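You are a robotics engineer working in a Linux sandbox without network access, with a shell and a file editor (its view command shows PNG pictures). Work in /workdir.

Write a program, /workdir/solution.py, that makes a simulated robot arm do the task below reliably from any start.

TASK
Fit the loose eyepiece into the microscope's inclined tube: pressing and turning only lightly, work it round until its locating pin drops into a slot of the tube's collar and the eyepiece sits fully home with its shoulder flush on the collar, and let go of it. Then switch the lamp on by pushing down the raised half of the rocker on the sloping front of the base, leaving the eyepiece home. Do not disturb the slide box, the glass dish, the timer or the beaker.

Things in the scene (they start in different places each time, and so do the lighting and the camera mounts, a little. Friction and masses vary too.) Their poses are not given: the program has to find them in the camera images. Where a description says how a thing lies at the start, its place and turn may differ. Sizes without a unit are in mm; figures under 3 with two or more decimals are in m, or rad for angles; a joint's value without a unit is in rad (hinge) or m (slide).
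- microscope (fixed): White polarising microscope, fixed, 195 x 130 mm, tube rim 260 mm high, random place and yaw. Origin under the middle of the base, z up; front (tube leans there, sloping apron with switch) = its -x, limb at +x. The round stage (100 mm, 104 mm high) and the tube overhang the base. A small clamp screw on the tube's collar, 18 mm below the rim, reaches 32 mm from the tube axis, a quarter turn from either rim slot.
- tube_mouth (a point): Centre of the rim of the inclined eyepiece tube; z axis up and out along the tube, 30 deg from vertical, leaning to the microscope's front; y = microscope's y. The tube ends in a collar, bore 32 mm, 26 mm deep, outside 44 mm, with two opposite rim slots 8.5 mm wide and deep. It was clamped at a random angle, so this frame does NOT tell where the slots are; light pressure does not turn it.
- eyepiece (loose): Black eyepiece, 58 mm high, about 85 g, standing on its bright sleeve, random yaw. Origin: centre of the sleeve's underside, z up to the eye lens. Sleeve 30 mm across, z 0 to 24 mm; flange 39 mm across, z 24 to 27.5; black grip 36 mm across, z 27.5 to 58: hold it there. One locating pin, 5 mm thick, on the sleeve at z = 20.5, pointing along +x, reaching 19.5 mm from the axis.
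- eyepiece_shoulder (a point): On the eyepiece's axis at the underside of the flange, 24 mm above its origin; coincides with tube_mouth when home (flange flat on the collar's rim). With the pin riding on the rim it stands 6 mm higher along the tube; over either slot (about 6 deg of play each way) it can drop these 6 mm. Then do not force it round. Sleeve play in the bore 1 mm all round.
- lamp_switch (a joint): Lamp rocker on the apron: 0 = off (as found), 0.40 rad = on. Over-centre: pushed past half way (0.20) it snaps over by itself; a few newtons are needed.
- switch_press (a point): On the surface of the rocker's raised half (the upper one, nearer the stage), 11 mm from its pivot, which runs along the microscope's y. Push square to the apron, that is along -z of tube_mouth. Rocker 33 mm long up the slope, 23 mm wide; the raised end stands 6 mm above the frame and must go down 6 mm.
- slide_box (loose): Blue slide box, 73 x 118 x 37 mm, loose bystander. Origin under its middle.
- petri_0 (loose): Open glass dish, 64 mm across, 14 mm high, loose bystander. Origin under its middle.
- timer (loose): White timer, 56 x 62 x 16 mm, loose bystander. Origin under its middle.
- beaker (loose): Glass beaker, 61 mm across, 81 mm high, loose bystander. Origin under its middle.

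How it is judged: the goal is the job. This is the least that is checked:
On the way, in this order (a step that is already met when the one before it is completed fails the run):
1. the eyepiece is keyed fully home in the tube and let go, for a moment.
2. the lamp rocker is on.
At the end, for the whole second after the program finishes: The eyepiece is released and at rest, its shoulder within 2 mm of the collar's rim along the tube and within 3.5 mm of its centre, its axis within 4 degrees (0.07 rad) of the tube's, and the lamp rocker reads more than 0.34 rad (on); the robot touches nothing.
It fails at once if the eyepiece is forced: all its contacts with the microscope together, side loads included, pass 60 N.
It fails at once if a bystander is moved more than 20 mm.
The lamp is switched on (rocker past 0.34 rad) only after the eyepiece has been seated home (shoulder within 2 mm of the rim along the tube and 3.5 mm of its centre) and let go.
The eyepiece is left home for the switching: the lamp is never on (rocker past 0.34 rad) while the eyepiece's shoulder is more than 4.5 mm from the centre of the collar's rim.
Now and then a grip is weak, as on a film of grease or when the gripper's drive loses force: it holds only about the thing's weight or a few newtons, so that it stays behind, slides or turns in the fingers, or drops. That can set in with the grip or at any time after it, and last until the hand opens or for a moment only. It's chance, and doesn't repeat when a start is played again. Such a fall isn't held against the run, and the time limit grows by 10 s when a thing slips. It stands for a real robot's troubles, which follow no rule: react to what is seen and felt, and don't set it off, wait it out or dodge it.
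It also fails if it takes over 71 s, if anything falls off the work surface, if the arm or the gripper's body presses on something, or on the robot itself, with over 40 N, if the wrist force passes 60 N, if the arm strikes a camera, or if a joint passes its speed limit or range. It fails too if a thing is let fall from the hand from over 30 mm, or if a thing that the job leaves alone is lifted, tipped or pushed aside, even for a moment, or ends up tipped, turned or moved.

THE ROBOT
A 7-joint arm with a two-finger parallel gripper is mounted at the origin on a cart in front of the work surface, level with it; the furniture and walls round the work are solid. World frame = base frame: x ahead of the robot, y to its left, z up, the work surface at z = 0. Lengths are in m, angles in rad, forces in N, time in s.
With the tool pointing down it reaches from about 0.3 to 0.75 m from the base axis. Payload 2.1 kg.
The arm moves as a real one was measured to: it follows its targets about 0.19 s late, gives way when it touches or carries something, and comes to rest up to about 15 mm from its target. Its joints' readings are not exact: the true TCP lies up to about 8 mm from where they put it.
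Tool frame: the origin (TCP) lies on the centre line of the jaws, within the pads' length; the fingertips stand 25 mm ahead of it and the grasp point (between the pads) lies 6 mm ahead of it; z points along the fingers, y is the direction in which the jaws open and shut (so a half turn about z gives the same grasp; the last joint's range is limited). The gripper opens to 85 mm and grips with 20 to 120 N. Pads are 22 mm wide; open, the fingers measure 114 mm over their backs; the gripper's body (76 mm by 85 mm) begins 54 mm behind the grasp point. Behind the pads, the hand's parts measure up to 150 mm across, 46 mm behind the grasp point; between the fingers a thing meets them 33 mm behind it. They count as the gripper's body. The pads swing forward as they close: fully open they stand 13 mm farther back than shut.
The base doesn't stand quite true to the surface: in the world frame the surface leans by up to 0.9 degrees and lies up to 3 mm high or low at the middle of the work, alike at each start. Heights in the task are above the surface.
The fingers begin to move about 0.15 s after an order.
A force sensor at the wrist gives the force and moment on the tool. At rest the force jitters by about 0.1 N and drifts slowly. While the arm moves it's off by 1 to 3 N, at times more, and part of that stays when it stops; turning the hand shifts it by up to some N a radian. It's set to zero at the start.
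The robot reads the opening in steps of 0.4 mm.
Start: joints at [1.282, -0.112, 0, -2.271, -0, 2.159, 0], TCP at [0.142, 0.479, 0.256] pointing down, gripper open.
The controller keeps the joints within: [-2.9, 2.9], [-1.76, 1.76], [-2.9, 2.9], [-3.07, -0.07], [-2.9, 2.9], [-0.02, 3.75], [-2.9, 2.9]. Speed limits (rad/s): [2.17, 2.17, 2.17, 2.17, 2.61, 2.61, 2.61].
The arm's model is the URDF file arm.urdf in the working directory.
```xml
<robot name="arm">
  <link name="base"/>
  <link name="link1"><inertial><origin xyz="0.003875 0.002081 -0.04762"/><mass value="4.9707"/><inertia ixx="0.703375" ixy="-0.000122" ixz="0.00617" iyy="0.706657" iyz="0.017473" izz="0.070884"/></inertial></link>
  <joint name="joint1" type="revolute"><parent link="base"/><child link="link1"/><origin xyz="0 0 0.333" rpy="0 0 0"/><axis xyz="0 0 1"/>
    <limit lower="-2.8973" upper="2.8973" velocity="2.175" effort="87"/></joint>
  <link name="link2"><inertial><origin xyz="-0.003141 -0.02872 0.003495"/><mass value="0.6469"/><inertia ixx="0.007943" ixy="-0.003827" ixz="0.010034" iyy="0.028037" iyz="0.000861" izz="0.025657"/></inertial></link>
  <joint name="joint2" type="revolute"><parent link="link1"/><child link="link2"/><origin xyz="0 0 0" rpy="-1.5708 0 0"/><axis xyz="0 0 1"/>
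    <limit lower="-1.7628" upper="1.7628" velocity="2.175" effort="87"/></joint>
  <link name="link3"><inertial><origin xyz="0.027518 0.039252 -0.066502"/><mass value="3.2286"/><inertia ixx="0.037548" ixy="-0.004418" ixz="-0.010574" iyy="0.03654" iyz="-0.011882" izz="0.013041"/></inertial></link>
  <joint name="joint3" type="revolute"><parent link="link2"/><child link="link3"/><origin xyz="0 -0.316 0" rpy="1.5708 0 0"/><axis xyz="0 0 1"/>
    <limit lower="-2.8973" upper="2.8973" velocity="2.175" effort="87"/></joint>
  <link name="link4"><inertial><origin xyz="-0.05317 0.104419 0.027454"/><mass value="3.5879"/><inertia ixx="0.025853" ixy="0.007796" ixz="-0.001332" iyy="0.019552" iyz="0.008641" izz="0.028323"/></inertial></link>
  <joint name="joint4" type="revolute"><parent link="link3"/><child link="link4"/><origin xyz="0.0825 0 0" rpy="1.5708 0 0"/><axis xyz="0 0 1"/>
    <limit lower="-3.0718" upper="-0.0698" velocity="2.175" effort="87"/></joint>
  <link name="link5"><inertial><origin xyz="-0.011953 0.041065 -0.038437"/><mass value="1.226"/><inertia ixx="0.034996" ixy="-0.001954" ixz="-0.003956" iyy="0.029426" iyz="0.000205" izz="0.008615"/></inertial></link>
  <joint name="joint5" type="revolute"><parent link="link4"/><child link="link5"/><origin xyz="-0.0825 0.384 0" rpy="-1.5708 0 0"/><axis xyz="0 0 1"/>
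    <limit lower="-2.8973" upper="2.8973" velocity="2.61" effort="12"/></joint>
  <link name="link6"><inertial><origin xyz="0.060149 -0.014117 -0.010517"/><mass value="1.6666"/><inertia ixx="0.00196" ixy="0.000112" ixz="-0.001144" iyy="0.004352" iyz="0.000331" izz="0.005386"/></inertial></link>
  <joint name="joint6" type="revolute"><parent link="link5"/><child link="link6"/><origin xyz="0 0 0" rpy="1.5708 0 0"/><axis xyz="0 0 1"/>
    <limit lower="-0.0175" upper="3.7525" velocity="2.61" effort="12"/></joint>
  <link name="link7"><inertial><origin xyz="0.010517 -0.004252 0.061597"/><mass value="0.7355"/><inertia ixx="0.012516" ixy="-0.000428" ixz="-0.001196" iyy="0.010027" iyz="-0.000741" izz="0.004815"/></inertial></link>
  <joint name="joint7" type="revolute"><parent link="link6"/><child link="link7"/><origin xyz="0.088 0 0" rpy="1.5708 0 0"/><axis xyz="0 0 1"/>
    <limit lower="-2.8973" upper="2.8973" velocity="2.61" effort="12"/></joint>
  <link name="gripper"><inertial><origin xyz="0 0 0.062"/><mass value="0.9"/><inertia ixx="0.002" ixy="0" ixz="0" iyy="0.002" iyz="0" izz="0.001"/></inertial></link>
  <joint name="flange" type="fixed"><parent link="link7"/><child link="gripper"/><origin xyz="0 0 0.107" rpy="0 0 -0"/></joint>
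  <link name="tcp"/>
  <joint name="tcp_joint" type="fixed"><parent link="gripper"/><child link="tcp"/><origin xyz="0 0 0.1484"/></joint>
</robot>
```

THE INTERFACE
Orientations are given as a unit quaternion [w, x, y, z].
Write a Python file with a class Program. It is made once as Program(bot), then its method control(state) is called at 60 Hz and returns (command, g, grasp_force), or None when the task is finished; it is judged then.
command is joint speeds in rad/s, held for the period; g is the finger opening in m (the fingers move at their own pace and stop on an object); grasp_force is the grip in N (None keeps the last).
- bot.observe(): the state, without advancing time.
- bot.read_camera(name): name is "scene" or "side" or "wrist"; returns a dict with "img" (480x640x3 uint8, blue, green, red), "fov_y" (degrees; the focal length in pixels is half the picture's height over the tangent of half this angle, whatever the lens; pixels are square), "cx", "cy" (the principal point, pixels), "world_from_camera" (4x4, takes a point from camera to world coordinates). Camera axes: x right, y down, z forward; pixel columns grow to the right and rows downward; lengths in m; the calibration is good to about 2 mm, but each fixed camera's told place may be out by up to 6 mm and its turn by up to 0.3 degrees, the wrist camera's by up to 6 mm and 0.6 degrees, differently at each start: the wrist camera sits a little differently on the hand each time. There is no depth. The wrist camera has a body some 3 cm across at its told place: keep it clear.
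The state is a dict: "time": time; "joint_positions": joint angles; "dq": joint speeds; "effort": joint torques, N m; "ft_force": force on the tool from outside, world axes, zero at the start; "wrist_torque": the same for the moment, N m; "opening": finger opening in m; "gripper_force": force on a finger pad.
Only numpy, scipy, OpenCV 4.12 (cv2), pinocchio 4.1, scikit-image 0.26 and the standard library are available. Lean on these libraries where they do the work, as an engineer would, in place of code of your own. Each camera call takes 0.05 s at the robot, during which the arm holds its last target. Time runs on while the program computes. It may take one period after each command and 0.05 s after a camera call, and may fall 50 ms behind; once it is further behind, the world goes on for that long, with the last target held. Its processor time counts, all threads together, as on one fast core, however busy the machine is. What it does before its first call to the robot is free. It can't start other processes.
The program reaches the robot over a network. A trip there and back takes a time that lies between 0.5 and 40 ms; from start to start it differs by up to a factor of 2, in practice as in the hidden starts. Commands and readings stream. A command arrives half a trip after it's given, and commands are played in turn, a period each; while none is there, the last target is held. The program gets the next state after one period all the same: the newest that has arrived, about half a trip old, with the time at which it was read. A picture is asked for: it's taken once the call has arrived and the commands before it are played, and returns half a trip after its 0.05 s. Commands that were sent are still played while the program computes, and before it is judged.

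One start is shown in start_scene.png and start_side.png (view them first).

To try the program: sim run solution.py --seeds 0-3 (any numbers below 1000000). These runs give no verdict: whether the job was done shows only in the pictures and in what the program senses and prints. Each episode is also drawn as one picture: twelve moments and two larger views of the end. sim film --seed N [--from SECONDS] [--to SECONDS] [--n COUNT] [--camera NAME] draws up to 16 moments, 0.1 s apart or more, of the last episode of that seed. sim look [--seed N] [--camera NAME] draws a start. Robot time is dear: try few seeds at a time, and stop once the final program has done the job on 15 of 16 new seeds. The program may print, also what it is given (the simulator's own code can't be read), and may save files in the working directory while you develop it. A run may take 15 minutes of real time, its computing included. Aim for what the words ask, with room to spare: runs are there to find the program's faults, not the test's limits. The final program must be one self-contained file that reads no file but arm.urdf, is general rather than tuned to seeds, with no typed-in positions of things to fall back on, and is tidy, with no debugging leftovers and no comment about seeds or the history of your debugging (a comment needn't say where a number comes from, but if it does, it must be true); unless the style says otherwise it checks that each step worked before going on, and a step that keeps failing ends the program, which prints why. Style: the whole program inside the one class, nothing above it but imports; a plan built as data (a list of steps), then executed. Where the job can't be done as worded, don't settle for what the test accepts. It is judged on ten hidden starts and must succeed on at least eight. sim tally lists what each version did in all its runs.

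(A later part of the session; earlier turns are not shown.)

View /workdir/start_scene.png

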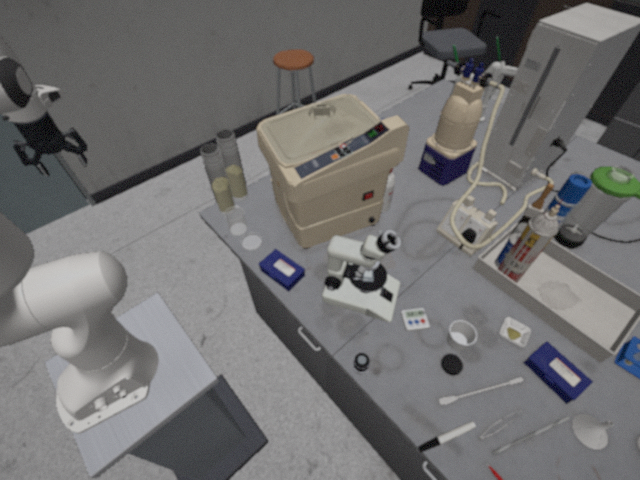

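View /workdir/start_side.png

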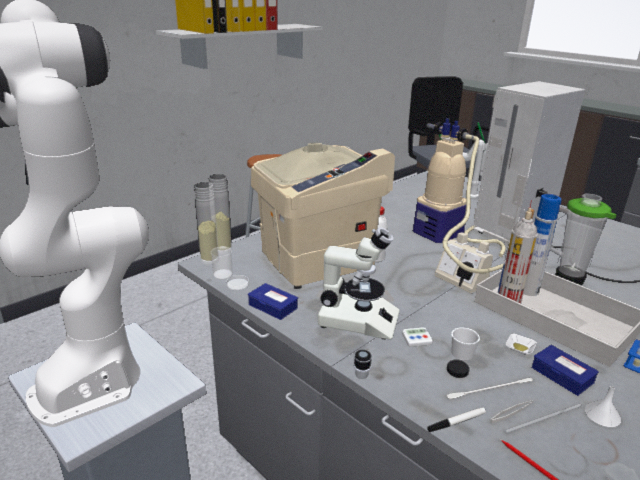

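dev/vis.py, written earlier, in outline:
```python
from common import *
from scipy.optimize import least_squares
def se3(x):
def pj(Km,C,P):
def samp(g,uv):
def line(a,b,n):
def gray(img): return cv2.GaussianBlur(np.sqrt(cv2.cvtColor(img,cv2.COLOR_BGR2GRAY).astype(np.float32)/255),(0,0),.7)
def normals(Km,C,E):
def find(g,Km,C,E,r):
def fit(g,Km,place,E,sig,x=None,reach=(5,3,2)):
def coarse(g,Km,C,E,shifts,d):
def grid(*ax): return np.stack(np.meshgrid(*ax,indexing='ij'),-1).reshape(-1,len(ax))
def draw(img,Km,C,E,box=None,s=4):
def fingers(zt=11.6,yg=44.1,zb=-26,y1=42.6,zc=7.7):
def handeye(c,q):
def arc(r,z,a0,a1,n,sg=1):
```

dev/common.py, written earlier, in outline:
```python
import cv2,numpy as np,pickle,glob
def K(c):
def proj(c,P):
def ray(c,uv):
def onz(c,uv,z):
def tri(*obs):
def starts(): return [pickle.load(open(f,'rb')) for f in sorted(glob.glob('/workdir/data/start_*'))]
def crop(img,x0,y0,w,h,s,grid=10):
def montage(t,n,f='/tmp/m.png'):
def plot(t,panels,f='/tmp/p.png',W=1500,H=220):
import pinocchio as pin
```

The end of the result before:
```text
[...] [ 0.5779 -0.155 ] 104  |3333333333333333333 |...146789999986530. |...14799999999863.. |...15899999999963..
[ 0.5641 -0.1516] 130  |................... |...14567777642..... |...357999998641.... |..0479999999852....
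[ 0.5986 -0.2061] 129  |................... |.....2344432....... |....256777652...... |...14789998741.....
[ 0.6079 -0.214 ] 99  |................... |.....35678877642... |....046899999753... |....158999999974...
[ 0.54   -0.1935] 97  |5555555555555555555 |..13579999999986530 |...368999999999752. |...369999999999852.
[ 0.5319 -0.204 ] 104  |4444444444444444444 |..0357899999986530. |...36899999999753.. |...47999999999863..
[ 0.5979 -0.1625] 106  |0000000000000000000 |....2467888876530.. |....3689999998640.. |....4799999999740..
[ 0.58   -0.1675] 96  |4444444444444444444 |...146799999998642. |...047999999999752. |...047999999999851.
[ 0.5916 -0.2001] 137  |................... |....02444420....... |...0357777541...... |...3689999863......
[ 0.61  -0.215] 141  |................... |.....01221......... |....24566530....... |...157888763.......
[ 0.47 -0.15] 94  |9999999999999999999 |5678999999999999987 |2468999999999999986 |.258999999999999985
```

```bash
cd /workdir/dev; cat > t5.py <<'E'
from vis import *
A=pickle.load(open('../data/ex1.pkl','rb'))['pics'];X=handeye(A[0],A[0]['q'])
for c in A[3:]: c['world_from_camera']=c['world_from_camera']@X
for c in A[-3:]:
  for r in (9,9.5):
    C=np.linalg.inv(c['world_from_camera'])@se3([.51,-.497,0,0,0,0]);E=arc(r,58,0,350,36,1);g=gray(c['img']);a=np.arange(-20,20.1,1)*1e-3
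    sh,sc=coarse(g,K(c),C,E,grid(a,a,[-.01,0,.01]),2.5)
    pl=lambda x:se3(np.r_[x,0,0,0])@C
    v,q,rr=fit(g,K(c),pl,E,[.02]*3,sh);print(r,sc,q,rr,(c['world_from_camera']@pl(v))[:3,3])
print(onz(A[-3],(479,335),.06),tri((A[1],(464,335)),(A[2],(456,326))))
E
python3 t5.py
cd ..; cp dev/base.txt dev/ex2.py; cat >> dev/ex2.py <<'E'
def se3(x):
    T=np.eye(4);T[:3,:3]=pin.exp3(np.array(x[3:6],float));T[:3,3]=x[:3];return T
Rz=lambda a:se3([0,0,0,0,0,a]);Ry=lambda a:se3([0,0,0,0,a,0]);Tr=lambda *p:se3([*p,0,0,0])
G=Tr(0,0,.046)@Ry(np.radians(35))@se3([0,0,0,0,np.pi,0])@Tr(0,0,-.012)
class Program(Base):
    name='ex2'
    def settle(s,T,t):
        qd=s.ik(T,s.q,8)
        for i in range(int(t*60)):
            e=qd-s.st['joint_positions']
            yield s.q+(np.clip(e*4,-.1,.1)/60 if i>15 else 0)
        print(s.tag,(s.fk(s.st['joint_positions'])-T)[:3,3]*1e3)
    def run(s):
        np.set_printoptions(precision=2,suppress=True)
        s.snap(('wrist','side','scene'))
        Tm=Tr(.5865,-.2723,.2545)@Rz(np.radians(95))@Ry(-np.pi/6)
        Te=Tr(*EYE)@Rz(np.radians(150))
        q=s.q.copy(); q[0]=-.8; q[1]=-.3;q[3]=-2.2;q[5]=2
        s.tag='swing'; yield from s.movej(q,1.4)
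        s.tag='e1'; yield from s.movej(s.ik(Tr(0,0,.1)@Te@G,s.q),1);yield from s.wait(.6);s.snap()
        s.tag='e2'; T=Tr(0,0,.045)@Te@G;yield from s.movel(T,1);yield from s.settle(T,1);s.snap()
        s.g=.065
        s.tag='e3'; T=Te@G;yield from s.movel(T,1);yield from s.settle(T,1.5);s.snap()
        s.g=0;s.F=50;s.tag='close';yield from s.wait(1.2);s.snap()
        s.tag='lift';yield from s.movel(Tr(0,0,.33)@Te@G,2);s.snap()
        P=lambda h,g:Tm@Tr(0,0,h)@Rz(np.radians(g))@G
        s.tag='hover';yield from s.movej(s.ik(P(.035,60),s.q),.8);yield from s.wait(.7);s.snap(('wrist','side'))
        s.tag='cone';yield from s.movel(P(.035,90),1.5);yield from s.movel(P(.035,120),1.5);yield from s.wait(.5);s.snap()
        for g in range(119,-1,-1):
            yield s.ik(P(.035,g+.5),s.q,2);yield s.ik(P(.035,g),s.q,2)
        yield from s.wait(.6);s.snap()
        yield from s.movel(P(.035,60),1.5);yield from s.wait(.5)
        s.tag='lin'
        for d in ((.015,0,0),(0,.015,0),(0,0,.015)):
            yield from s.movel(Tr(*d)@P(.035,60),1);yield from s.movel(P(.035,60),1)
        s.tag='near';T=P(.006,60);yield from s.movel(T,1);yield from s.settle(T,2);s.snap()
        s.tag='in';yield from s.movel(P(-.026,60),3);yield from s.wait(.5);s.snap()
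        s.g=.06;s.tag='open';yield from s.wait(1);s.snap()
        yield from s.movel(P(-.026,60)@Tr(0,0,-.06),1);yield from s.wait(.5);s.snap()
E
```

```text
9 0.19999999 1.0 0.09264611632163741 [ 0.5074 -0.5017  0.0155]
9.5 0.19999999 1.0 0.08677212517919558 [ 0.5102 -0.5035  0.0019]
9 0.19999999 1.0 0.10715533328555726 [ 0.5091 -0.5005  0.0101]
9.5 0.19999999 1.0 0.10542668287033063 [ 0.5119 -0.5021  0.0009]
9 0.19999999 1.0 0.10622286753499108 [ 0.512  -0.4982  0.0117]
9.5 0.19999999 1.0 0.0938332183193211 [ 0.5118 -0.5018  0.0027]
[ 0.6331 -0.5036  0.06  ] [ 0.6881 -0.4744 -0.0303]
```

```bash
cd /workdir; sed -i 's/Tr(\*EYE)/Tr(.5118,-.502,.002)/' dev/ex2.py; sim run dev/ex2.py --seeds 0; cd dev; python3 -c "
from common import *
D=pickle.load(open('../data/ex2.pkl','rb'));L=D['log']
montage([c['img'] for c in D['pics'][3:]],4)
g=lambda k:np.array([l[k] for l in L])
t=g('time');q=g('joint_positions');qc=g('qc')
E=np.array([(fk(a)-fk(b))[:3,3] for a,b in zip(q[12:],qc[:-12])])*1e3
plot(t[12:],{'qc':qc[12:],'q-qc delayed':np.clip(q[12:]-qc[:-12],-.05,.05),'cart':np.clip(E,-20,20),'F':g('ft_force')[12:],'M':g('wrist_torque')[12:],'open':np.c_[g('opening')*1e3,g('gripper_force')][12:]},H=250)
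print([(round(L[i]['time'],1),L[i]['tag']) for i in range(1,len(L)) if L[i]['tag']!=L[i-1]['tag']])
"
```

View /tmp/m.png

View /tmp/p.png

```text
seed 0: ran (40.74 s)
  peaks (forces smoothed over 0.04 s; joint_speed as a share of its limit): {'wrist_N': 11.1, 'joint_speed': 0.65}
  printed:
    e2 [ 0.31 -2.6  -0.39]
    e3 [ 0.86 -1.87 -1.58]
    near [-0.59  1.11  0.94]
seed 0 drawn, picture: /workdir/pics/film_18_0.png
1 run
[(2.4, 'e1'), (4.5, 'e2'), (6.6, 'e3'), (9.2, 'close'), (10.4, 'lift'), (12.5, 'hover'), (13.9, 'cone'), (24.2, 'lin'), (30.2, 'near'), (33.2, 'in'), (36.8, 'open')]
```

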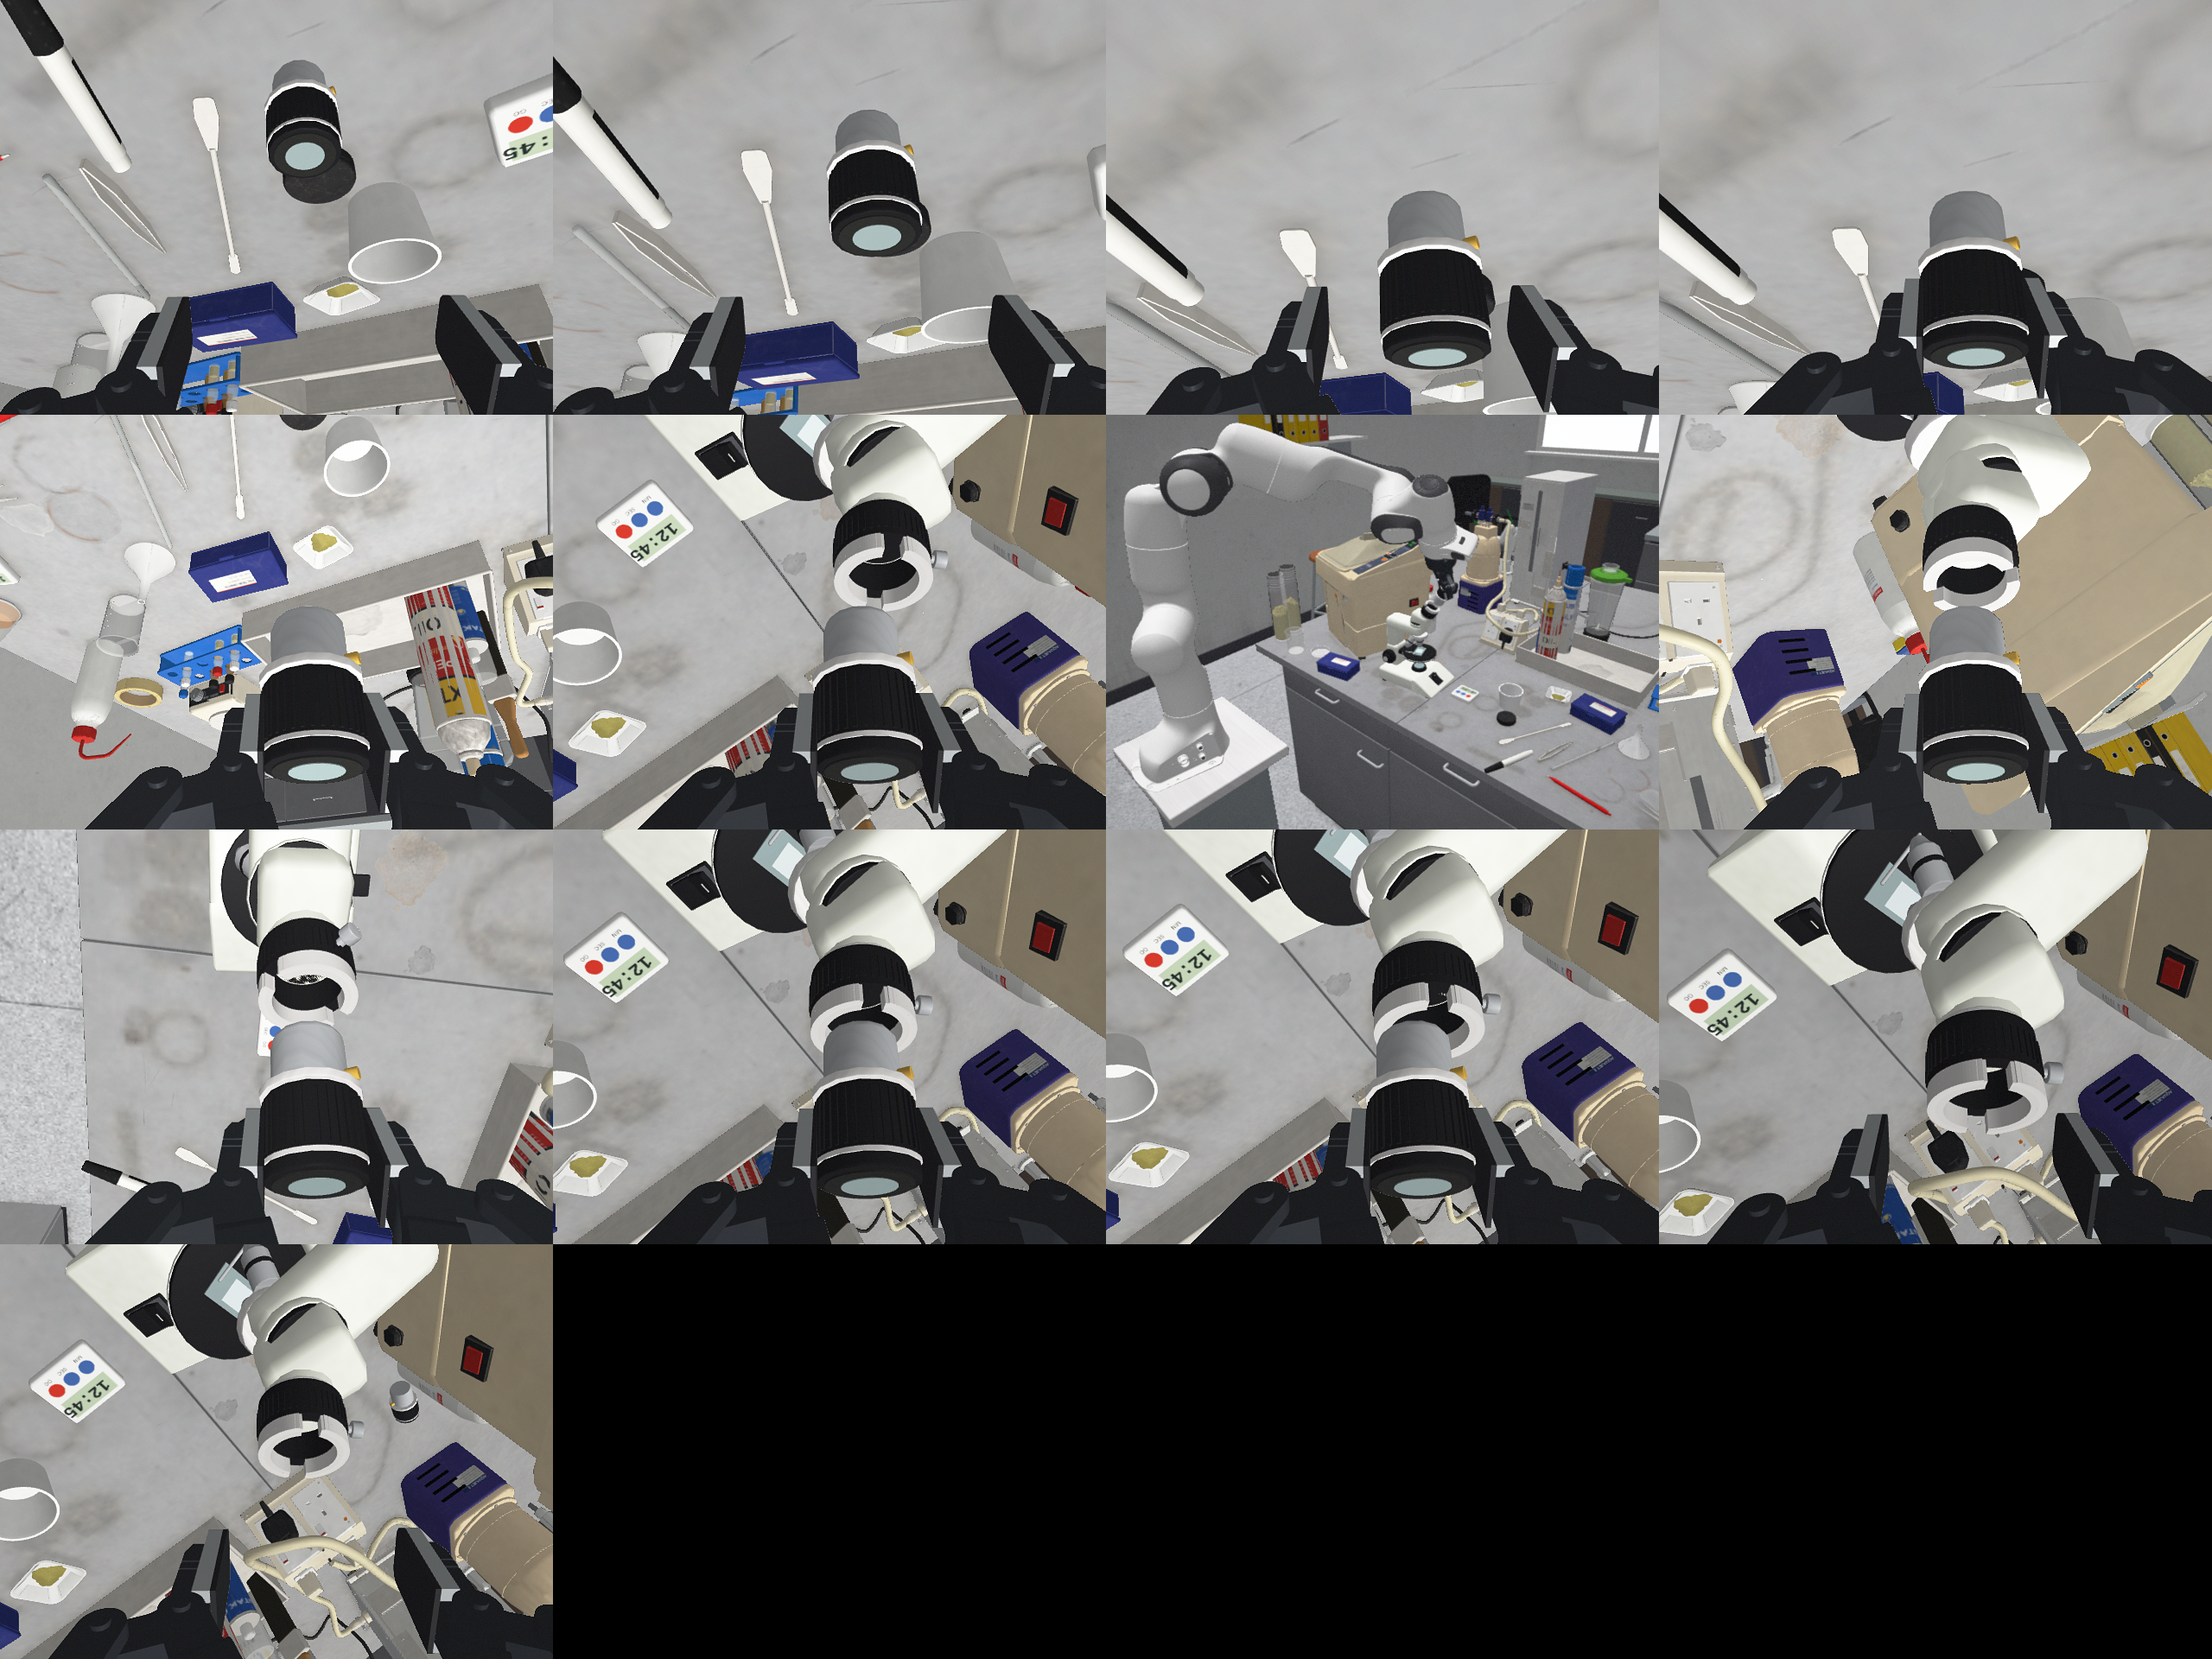

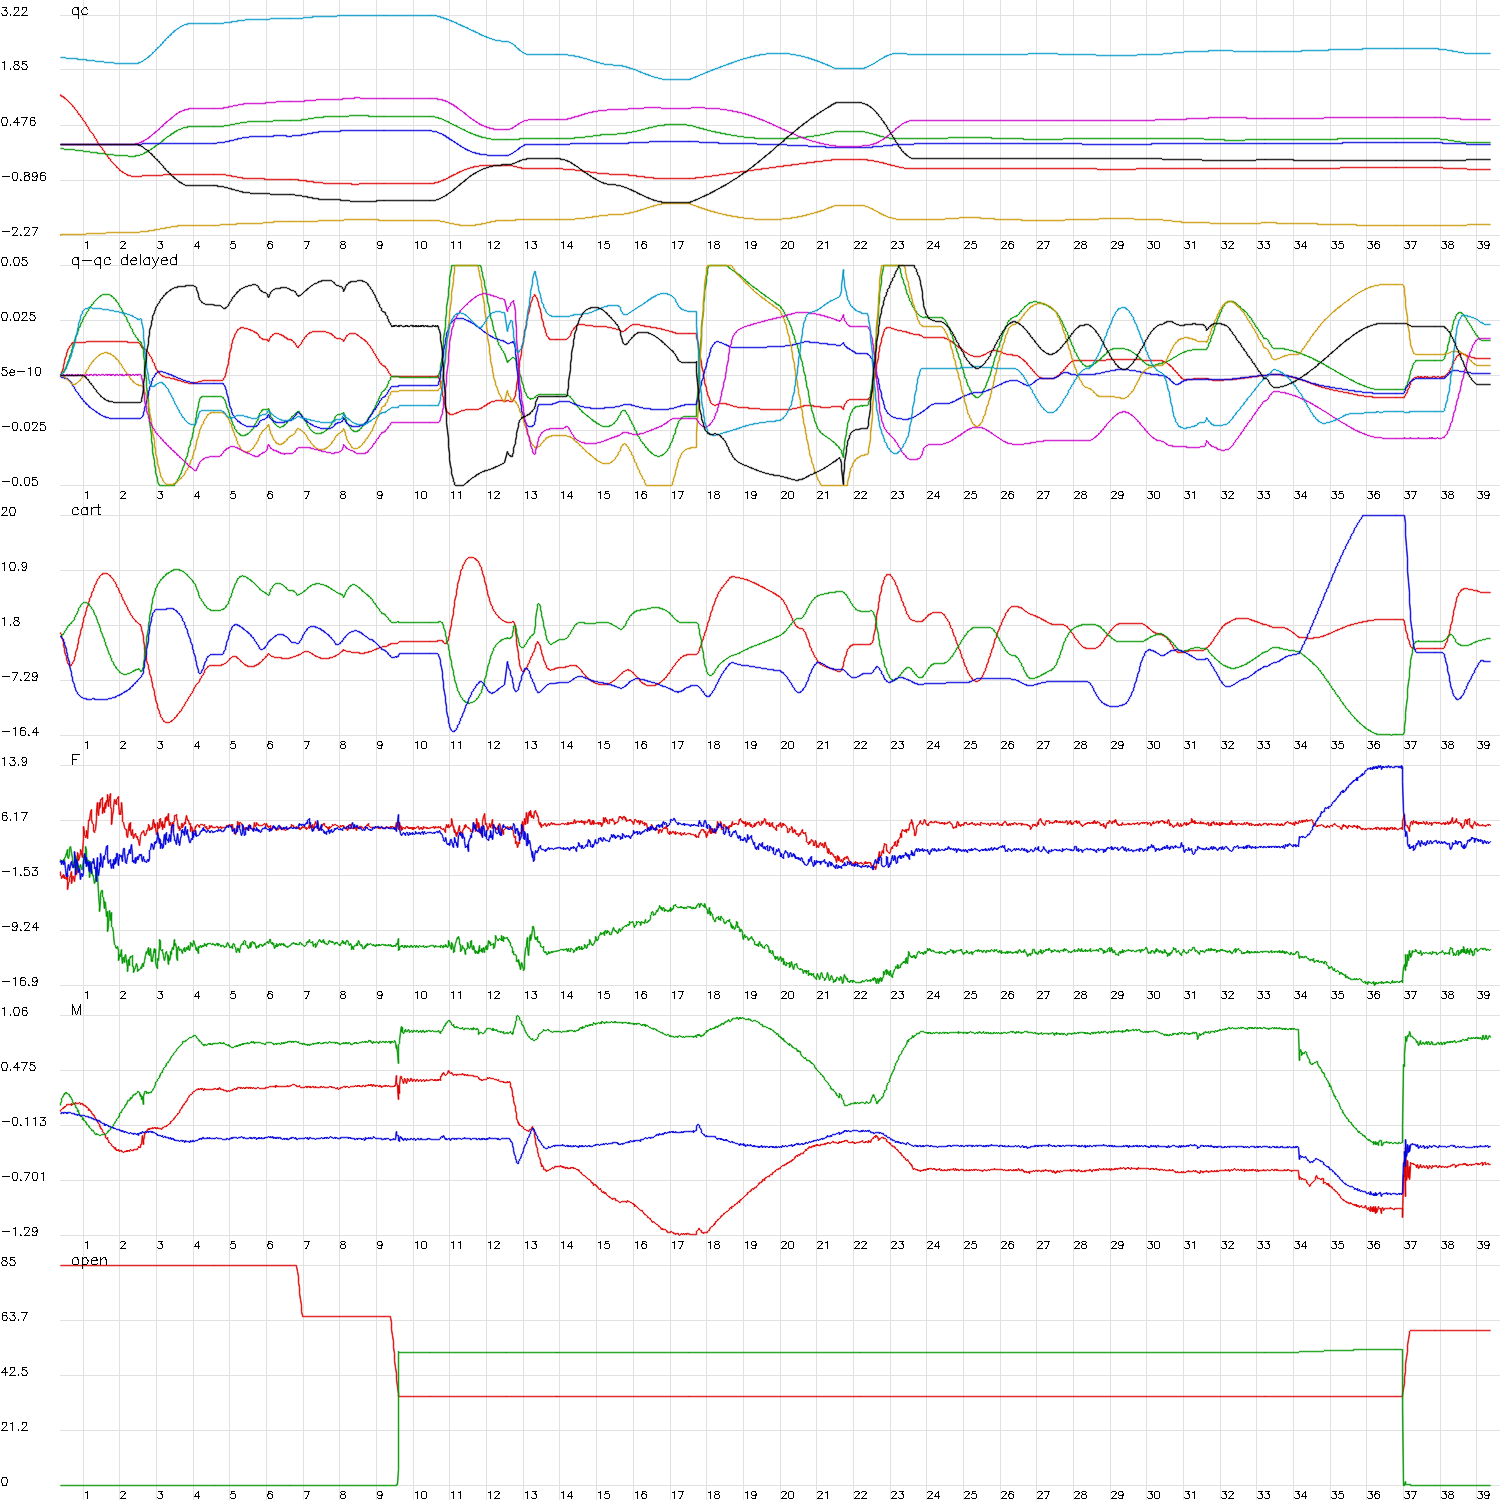

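```bash
cd /workdir/dev; cat > t6.py <<'E'
from vis import *
from common import _m,_d
fid=_m.getFrameId('tcp')
D=pickle.load(open('../data/ex2.pkl','rb'));L=D['log']
g=lambda k:np.array([l[k] for l in L])
t=g('time');q=g('joint_positions');qc=g('qc');dq=g('dq');tau=g('effort');F=g('ft_force');M=g('wrist_torque')
G=np.array([pin.computeGeneralizedGravity(_m,_d,x).copy() for x in q])
Js=np.array([pin.computeFrameJacobian(_m,_d,x,fid,pin.LOCAL_WORLD_ALIGNED).copy() for x in q])
Rs=np.array([fk(x)[:3,:3] for x in q])
ok=(t>1)&(t<33.5)
print('noise',dq[-20:].std(0),q[-12:].std(0),tau[-20:].std(0))
for dl in (1,2,3,4,5,6):
  for off in (.1484,0):
    qd=np.array([np.interp(t-dl/60,t,c) for c in qc.T]).T;e=qd-q
    J=Js.copy()
    for j,R in zip(J,Rs): j[:3]+=pin.skew(R[:,2]*off)@j[3:]
    A=np.zeros((len(t),7,25));i=np.arange(7)
    A[:,i,i]=e;A[:,i,7+i]=-dq;A[:,i,18+i]=1
    for k,(sl,v) in enumerate(((slice(0,3),e),(slice(3,6),e),(slice(0,3),-dq),(slice(3,6),-dq))): A[:,:,14+k]=np.einsum('nij,nik,nk->nj',J[:,sl],J[:,sl],v)
    x=np.linalg.lstsq(A[ok].reshape(-1,25),(tau-G)[ok].ravel(),rcond=None)[0];r=(A@x-(tau-G))[ok]
    print(dl,off,np.round(x,1),np.round(r.std(0),2))
plot(t,{f'j{j+1}':np.c_[np.clip((tau-G)[:,j],-3,3),np.clip(dq[:,j]*20,-1,1)] for j in range(7)},H=200)
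# force bias
ok=(t>3)&(t<33.5)&(t>11)
A=np.array([np.c_[R,np.eye(3)] for R in Rs]);x=np.linalg.lstsq(A[ok].reshape(-1,6),F[ok].ravel(),rcond=None)[0];print(x,(A@x-F)[ok].std(0),-Rs[0]@x[:3])
A=np.array([np.c_[R,np.eye(3),pin.skew(np.array([0,0,1.]))@R] for R in Rs]);x=np.linalg.lstsq(A[ok].reshape(-1,9),M[ok].ravel(),rcond=None)[0];print(x,(A@x-M)[ok].std(0))
i,j=np.searchsorted(t,[33.7,36.6]);print(F[j]-F[i],M[j]-M[i],Rs[j].T@(F[j]-F[i]),Rs[j].T@(M[j]-M[i]))
E
python3 t6.py
```

View /tmp/p.png

```text
noise [0.0017 0.0094 0.0019 0.0009 0.0006 0.0074 0.0011] [0.     0.     0.     0.     0.     0.0002 0.    ] [0.0377 0.1395 0.0388 0.0664 0.0119 0.0275 0.0106]
1 0.1484 [ 37.   31.3  32.5  22.3  32.2  20.6   6.9   7.3   7.6   5.4   5.5   5.6   3.3   1.1 192.9   4.5  32.    1.    0.   -0.3   0.2   0.5   0.1   0.1  -0.1] [0.29 0.34 0.35 0.28 0.29 0.21 0.15]
1 0 [ 46.6  42.8  33.6  18.5  32.7  22.2   8.4   9.1   9.6   5.9   4.4   5.7   3.7   1.2 125.8  -1.6  20.5   0.   -0.1  -0.3   0.    0.5   0.1   0.1  -0.1] [0.34 0.37 0.4  0.34 0.3  0.24 0.16]
2 0.1484 [ 38.5  31.6  36.7  23.6  33.8  22.1   7.6   7.    7.7   5.9   5.8   5.4   3.3   1.2 226.7   6.4  34.    1.3   0.1  -0.1   0.2   0.4   0.1   0.   -0.1] [0.24 0.28 0.3  0.24 0.23 0.17 0.13]
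2 0 [ 49.4  45.1  37.9  19.1  34.8  24.5   9.3   8.9   9.8   6.5   4.6   5.7   3.8   1.3 146.2  -1.4  21.6   0.1  -0.   -0.2   0.    0.5   0.1   0.1  -0.1] [0.31 0.32 0.37 0.32 0.25 0.22 0.15]
3 0.1484 [ 39.4  31.4  41.   24.7  34.8  23.3   8.4   6.6   7.8   6.3   6.1   5.1   3.2   1.3 266.5   8.5  35.8   1.6   0.1   0.    0.2   0.3   0.    0.   -0.1] [0.19 0.22 0.24 0.19 0.17 0.13 0.1 ]
3 0 [ 51.9  47.2  42.1  19.3  36.3  26.5  10.1   8.6   9.9   6.9   4.6   5.5   3.8   1.3 168.9  -1.3  22.4   0.2  -0.   -0.1  -0.    0.4   0.1   0.1  -0.1] [0.3  0.27 0.34 0.29 0.2  0.19 0.14]
4 0.1484 [ 39.9  30.8  45.   25.4  35.2  24.1   9.1   6.1   7.8   6.5   6.2   4.7   2.9   1.3 311.2  10.9  37.    1.8   0.1   0.2   0.2   0.2   0.   -0.   -0.1] [0.13 0.15 0.17 0.13 0.11 0.09 0.08]
4 0 [ 53.9  49.1  45.9  19.3  37.3  28.2  10.8   8.1   9.9   7.1   4.6   5.1   3.7   1.2 192.6  -1.3  22.7   0.2  -0.   -0.   -0.    0.3   0.    0.1  -0. ] [0.3  0.23 0.33 0.26 0.15 0.17 0.14]
5 0.1484 [ 40.1  29.8  48.4  25.9  35.1  24.4   9.6   5.5   7.7   6.5   6.2   4.1   2.6   1.3 357.5  13.1  37.1   1.9   0.2   0.3   0.2   0.   -0.   -0.   -0.1] [0.08 0.08 0.1  0.07 0.05 0.05 0.05]
5 0 [ 55.6  50.8  49.   19.   37.8  29.4  11.3   7.4   9.8   7.    4.4   4.6   3.4   1.1 214.6  -1.4  22.1   0.3   0.    0.1  -0.    0.2   0.    0.   -0. ] [0.32 0.19 0.33 0.24 0.12 0.17 0.14]
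6 0.1484 [ 40.2  28.7  50.8  25.9  34.6  24.5   9.8   4.8   7.5   6.2   5.9   3.4   2.2   1.2 400.4  14.9  35.5   1.9   0.2   0.5   0.2  -0.1  -0.   -0.1  -0.1] [0.07 0.06 0.06 0.04 0.02 0.03 0.03]
6 0 [ 57.   52.2  50.8  18.5  37.9  30.   11.5   6.7   9.4   6.6   4.1   4.    3.    1.  231.8  -1.5  20.4   0.3   0.    0.2  -0.    0.2   0.    0.   -0. ] [0.35 0.19 0.36 0.23 0.11 0.17 0.14]
[ 7.7673 -0.8612  1.6038 -1.4907 -8.7718  0.9133] [0.4305 0.4803 0.3979] [-1.387  -7.692   1.5984]
[ 0.0637  0.2045  0.1114 -0.1556  0.1697 -0.1606 -0.0513 -0.048   1.9304] [0.0433 0.0265 0.0483]
[-0.5741 -4.2781 10.9996] [-0.414  -1.2178 -0.4932] [  5.5335  -0.9664 -10.3957] [0.2412 1.3563 0.0001]
```

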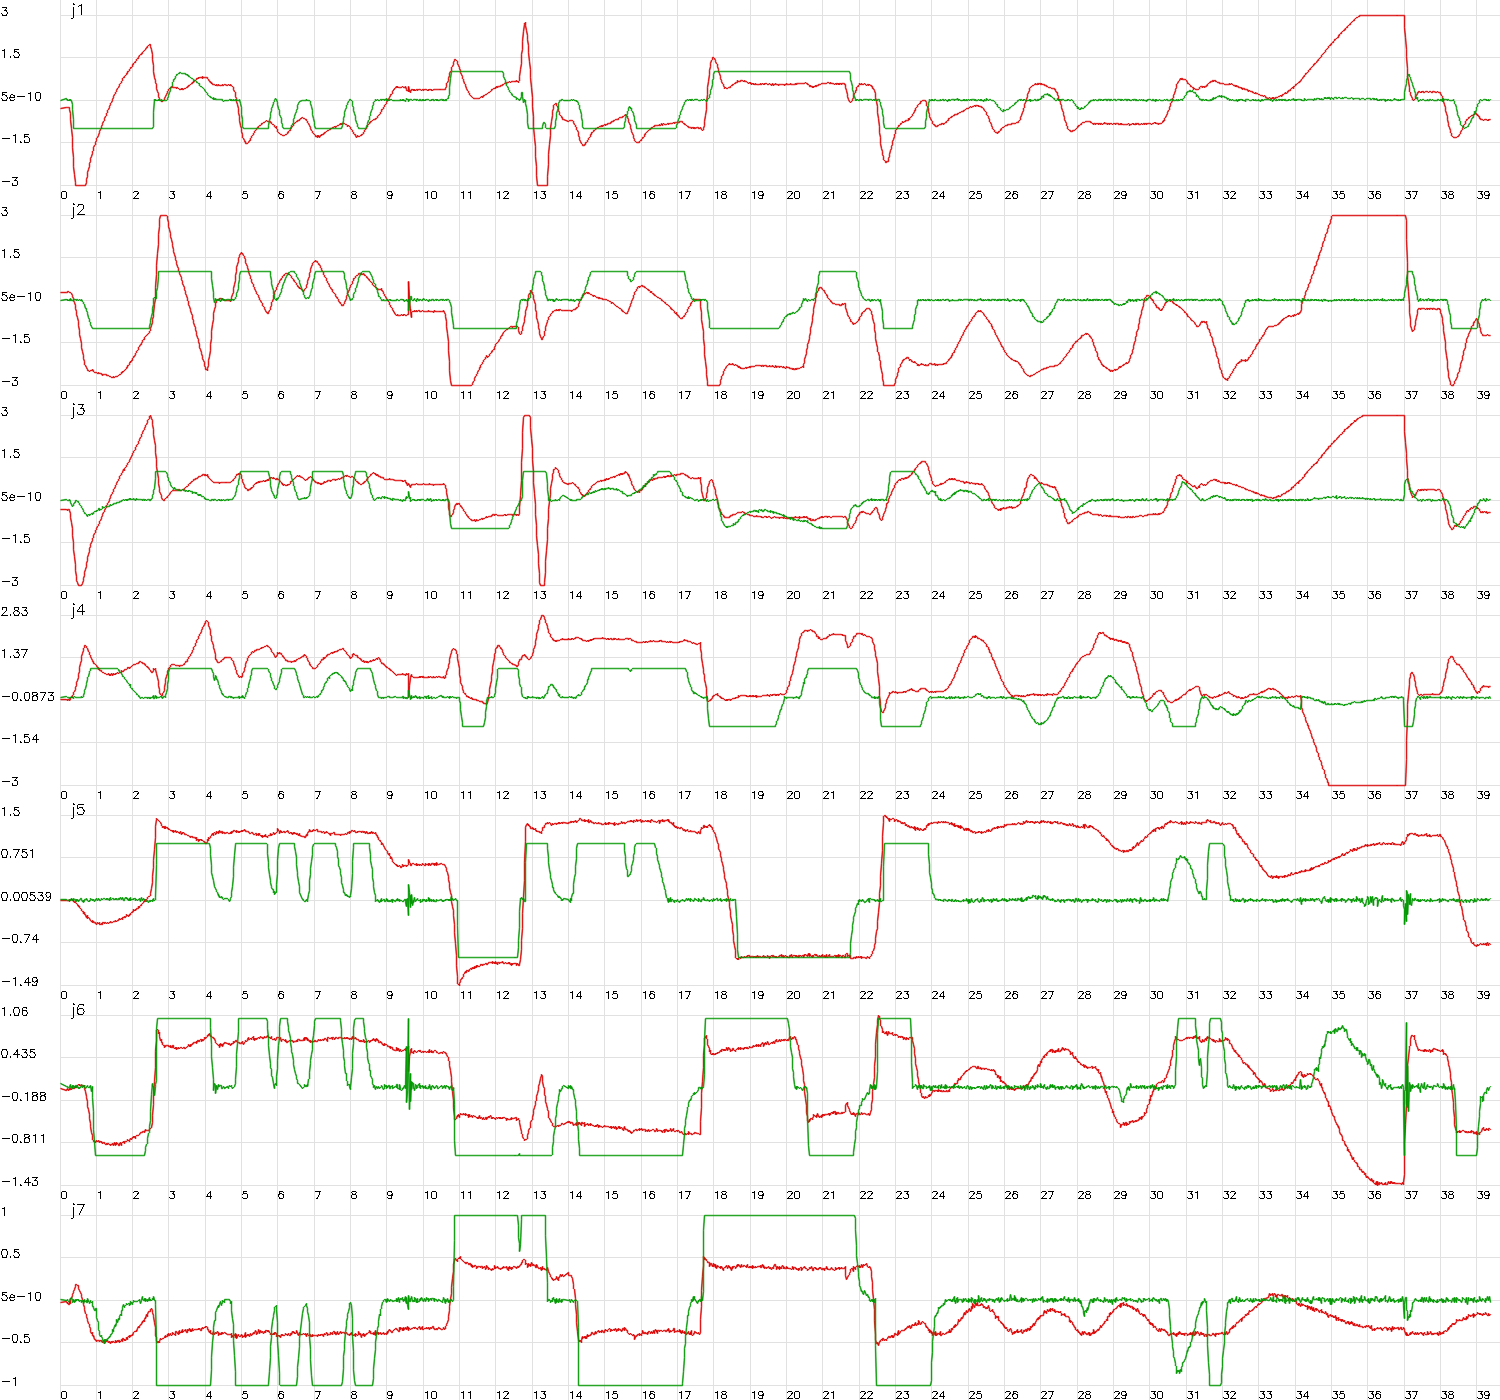

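```bash
cd /workdir/dev; cat > t7.py <<'E'
exec(open('t6.py').read().split('for dl')[0])
from scipy.signal import savgol_filter
Kq=np.array([40,30,50,25,35,25,10.]);
tt=np.arange(0,t[-1],.001)
from scipy.signal import lfilter
for dl,lp in ((.09,0),(.1,0),(.11,0),(.12,0),(.09,.01),(.08,.02),(.06,.04),(.04,.06),(.1,.01),(.09,.02)):
    u=np.array([np.interp(tt-dl,t,c) for c in qc.T]).T
    if lp: a=np.exp(-.001/lp);u=u[0]+lfilter([1-a],[1,-a],u-u[0],axis=0)
    qd=np.array([np.interp(t,tt,c) for c in u.T]).T;e=qd-q;J=Js
    A=np.zeros((len(t),7,25));i=np.arange(7)
    A[:,i,i]=e;A[:,i,7+i]=-dq;A[:,i,18+i]=1
    for k,(sl,v) in enumerate(((slice(0,3),e),(slice(3,6),e),(slice(0,3),-dq),(slice(3,6),-dq))): A[:,:,14+k]=np.einsum('nij,nik,nk->nj',J[:,sl],J[:,sl],v)
    x=np.linalg.lstsq(A[ok].reshape(-1,25),(tau-G)[ok].ravel(),rcond=None)[0];r=(A@x-(tau-G))[ok]
    print(dl,lp,np.round(x,1),np.round(r.std(0),3))
acc=savgol_filter(dq,9,2,deriv=1,delta=1/60,axis=0)
rn=np.array([pin.rnea(_m,_d,a,b,c).copy() for a,b,c in zip(q,dq,acc)])
hold=(t>11)
for j in range(7):
    m=ok&(abs(dq[:,j])>.015);A=np.c_[np.sign(dq[:,j]),dq[:,j],acc[:,j],np.ones(len(t)),hold*Js[:,2,j]]
    x=np.linalg.lstsq(A[m],(tau-rn)[m,j],rcond=None)[0];print(j+1,x,(A@x-(tau-rn)[:,j])[m].std())
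E
python3 t7.py
```

```text
noise [0.0017 0.0094 0.0019 0.0009 0.0006 0.0074 0.0011] [0.     0.     0.     0.     0.     0.0002 0.    ] [0.0377 0.1395 0.0388 0.0664 0.0119 0.0275 0.0106]
0.09 0 [ 56.2  51.4  49.8  18.8  37.9  29.7  11.4   7.1   9.6   6.9   4.3   4.3   3.2   1.1 222.1  -1.4  21.6   0.3   0.    0.1  -0.    0.2   0.    0.   -0. ] [0.328 0.189 0.339 0.236 0.111 0.169 0.136]
0.1 0 [ 57.   52.2  50.8  18.5  37.9  30.   11.5   6.7   9.4   6.6   4.1   4.    3.    1.  231.8  -1.5  20.4   0.3   0.    0.2  -0.    0.2   0.    0.   -0. ] [0.347 0.193 0.36  0.231 0.108 0.174 0.137]
0.11 0 [ 57.7  52.9  51.2  18.2  37.7  30.1  11.6   6.2   9.1   6.3   3.9   3.6   2.7   0.9 238.5  -1.6  18.8   0.3   0.    0.2  -0.    0.2   0.    0.   -0. ] [0.369 0.21  0.387 0.231 0.112 0.18  0.137]
0.12 0 [ 58.3  53.5  51.   17.9  37.5  29.9  11.5   5.7   8.8   5.8   3.7   3.2   2.4   0.8 242.2  -1.6  16.9   0.3   0.    0.2  -0.    0.2   0.    0.   -0. ] [0.394 0.238 0.419 0.236 0.122 0.187 0.138]
0.09 0.01 [ 56.9  52.2  50.7  18.5  37.9  30.   11.5   6.7   9.4   6.6   4.1   4.    3.    1.  231.1  -1.5  20.5   0.3   0.    0.2  -0.    0.2   0.    0.   -0. ] [0.345 0.192 0.358 0.232 0.108 0.173 0.137]
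0.08 0.02 [ 56.9  52.2  50.6  18.6  37.9  29.9  11.5   6.7   9.4   6.6   4.1   4.    3.    1.  230.3  -1.5  20.4   0.3   0.    0.2  -0.    0.2   0.    0.   -0. ] [0.343 0.192 0.355 0.232 0.108 0.173 0.136]
0.06 0.04 [ 56.6  52.1  50.3  18.8  37.9  29.8  11.5   6.7   9.3   6.5   4.1   4.    3.    1.  226.7  -1.5  19.9   0.3   0.    0.1  -0.    0.2   0.    0.   -0. ] [0.333 0.192 0.346 0.235 0.111 0.171 0.136]
0.04 0.06 [ 56.2  51.9  49.5  19.1  37.9  29.6  11.4   6.6   9.2   6.3   4.1   4.    2.9   1.  219.5  -1.5  19.1   0.3   0.    0.1  -0.    0.2   0.    0.   -0. ] [0.32  0.195 0.333 0.24  0.118 0.169 0.136]
0.1 0.01 [ 57.6  52.9  51.2  18.2  37.7  30.1  11.6   6.2   9.1   6.3   3.9   3.6   2.7   0.9 238.1  -1.6  18.9   0.3   0.    0.2  -0.    0.2   0.    0.   -0. ] [0.367 0.208 0.384 0.231 0.111 0.179 0.137]
0.09 0.02 [ 57.6  52.9  51.1  18.3  37.8  30.1  11.6   6.2   9.1   6.3   3.9   3.6   2.7   0.9 237.6  -1.6  18.8   0.3   0.    0.2  -0.    0.2   0.    0.   -0. ] [0.364 0.207 0.381 0.231 0.111 0.179 0.137]
1 [ 0.8569 -0.6088  0.1243 -0.1972  0.    ] 0.08186757870215285
2 [ 1.2215 -0.4527  0.1476 -0.5725  1.1371] 0.1580334844393825
3 [ 0.6234 -0.3135  0.092   0.022   1.1405] 0.10640011850024987
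4 [0.9931 0.0285 0.0785 0.4488 1.1386] 0.09529198066992359
5 [1.1496 0.0178 0.0584 0.0619 1.4445] 0.05041892637547305
6 [ 0.63   -0.0635  0.0355  0.0182  1.099 ] 0.06467055944011967
7 [ 0.4086 -0.0411  0.0328  0.0011  0.    ] 0.02037445666280996
```

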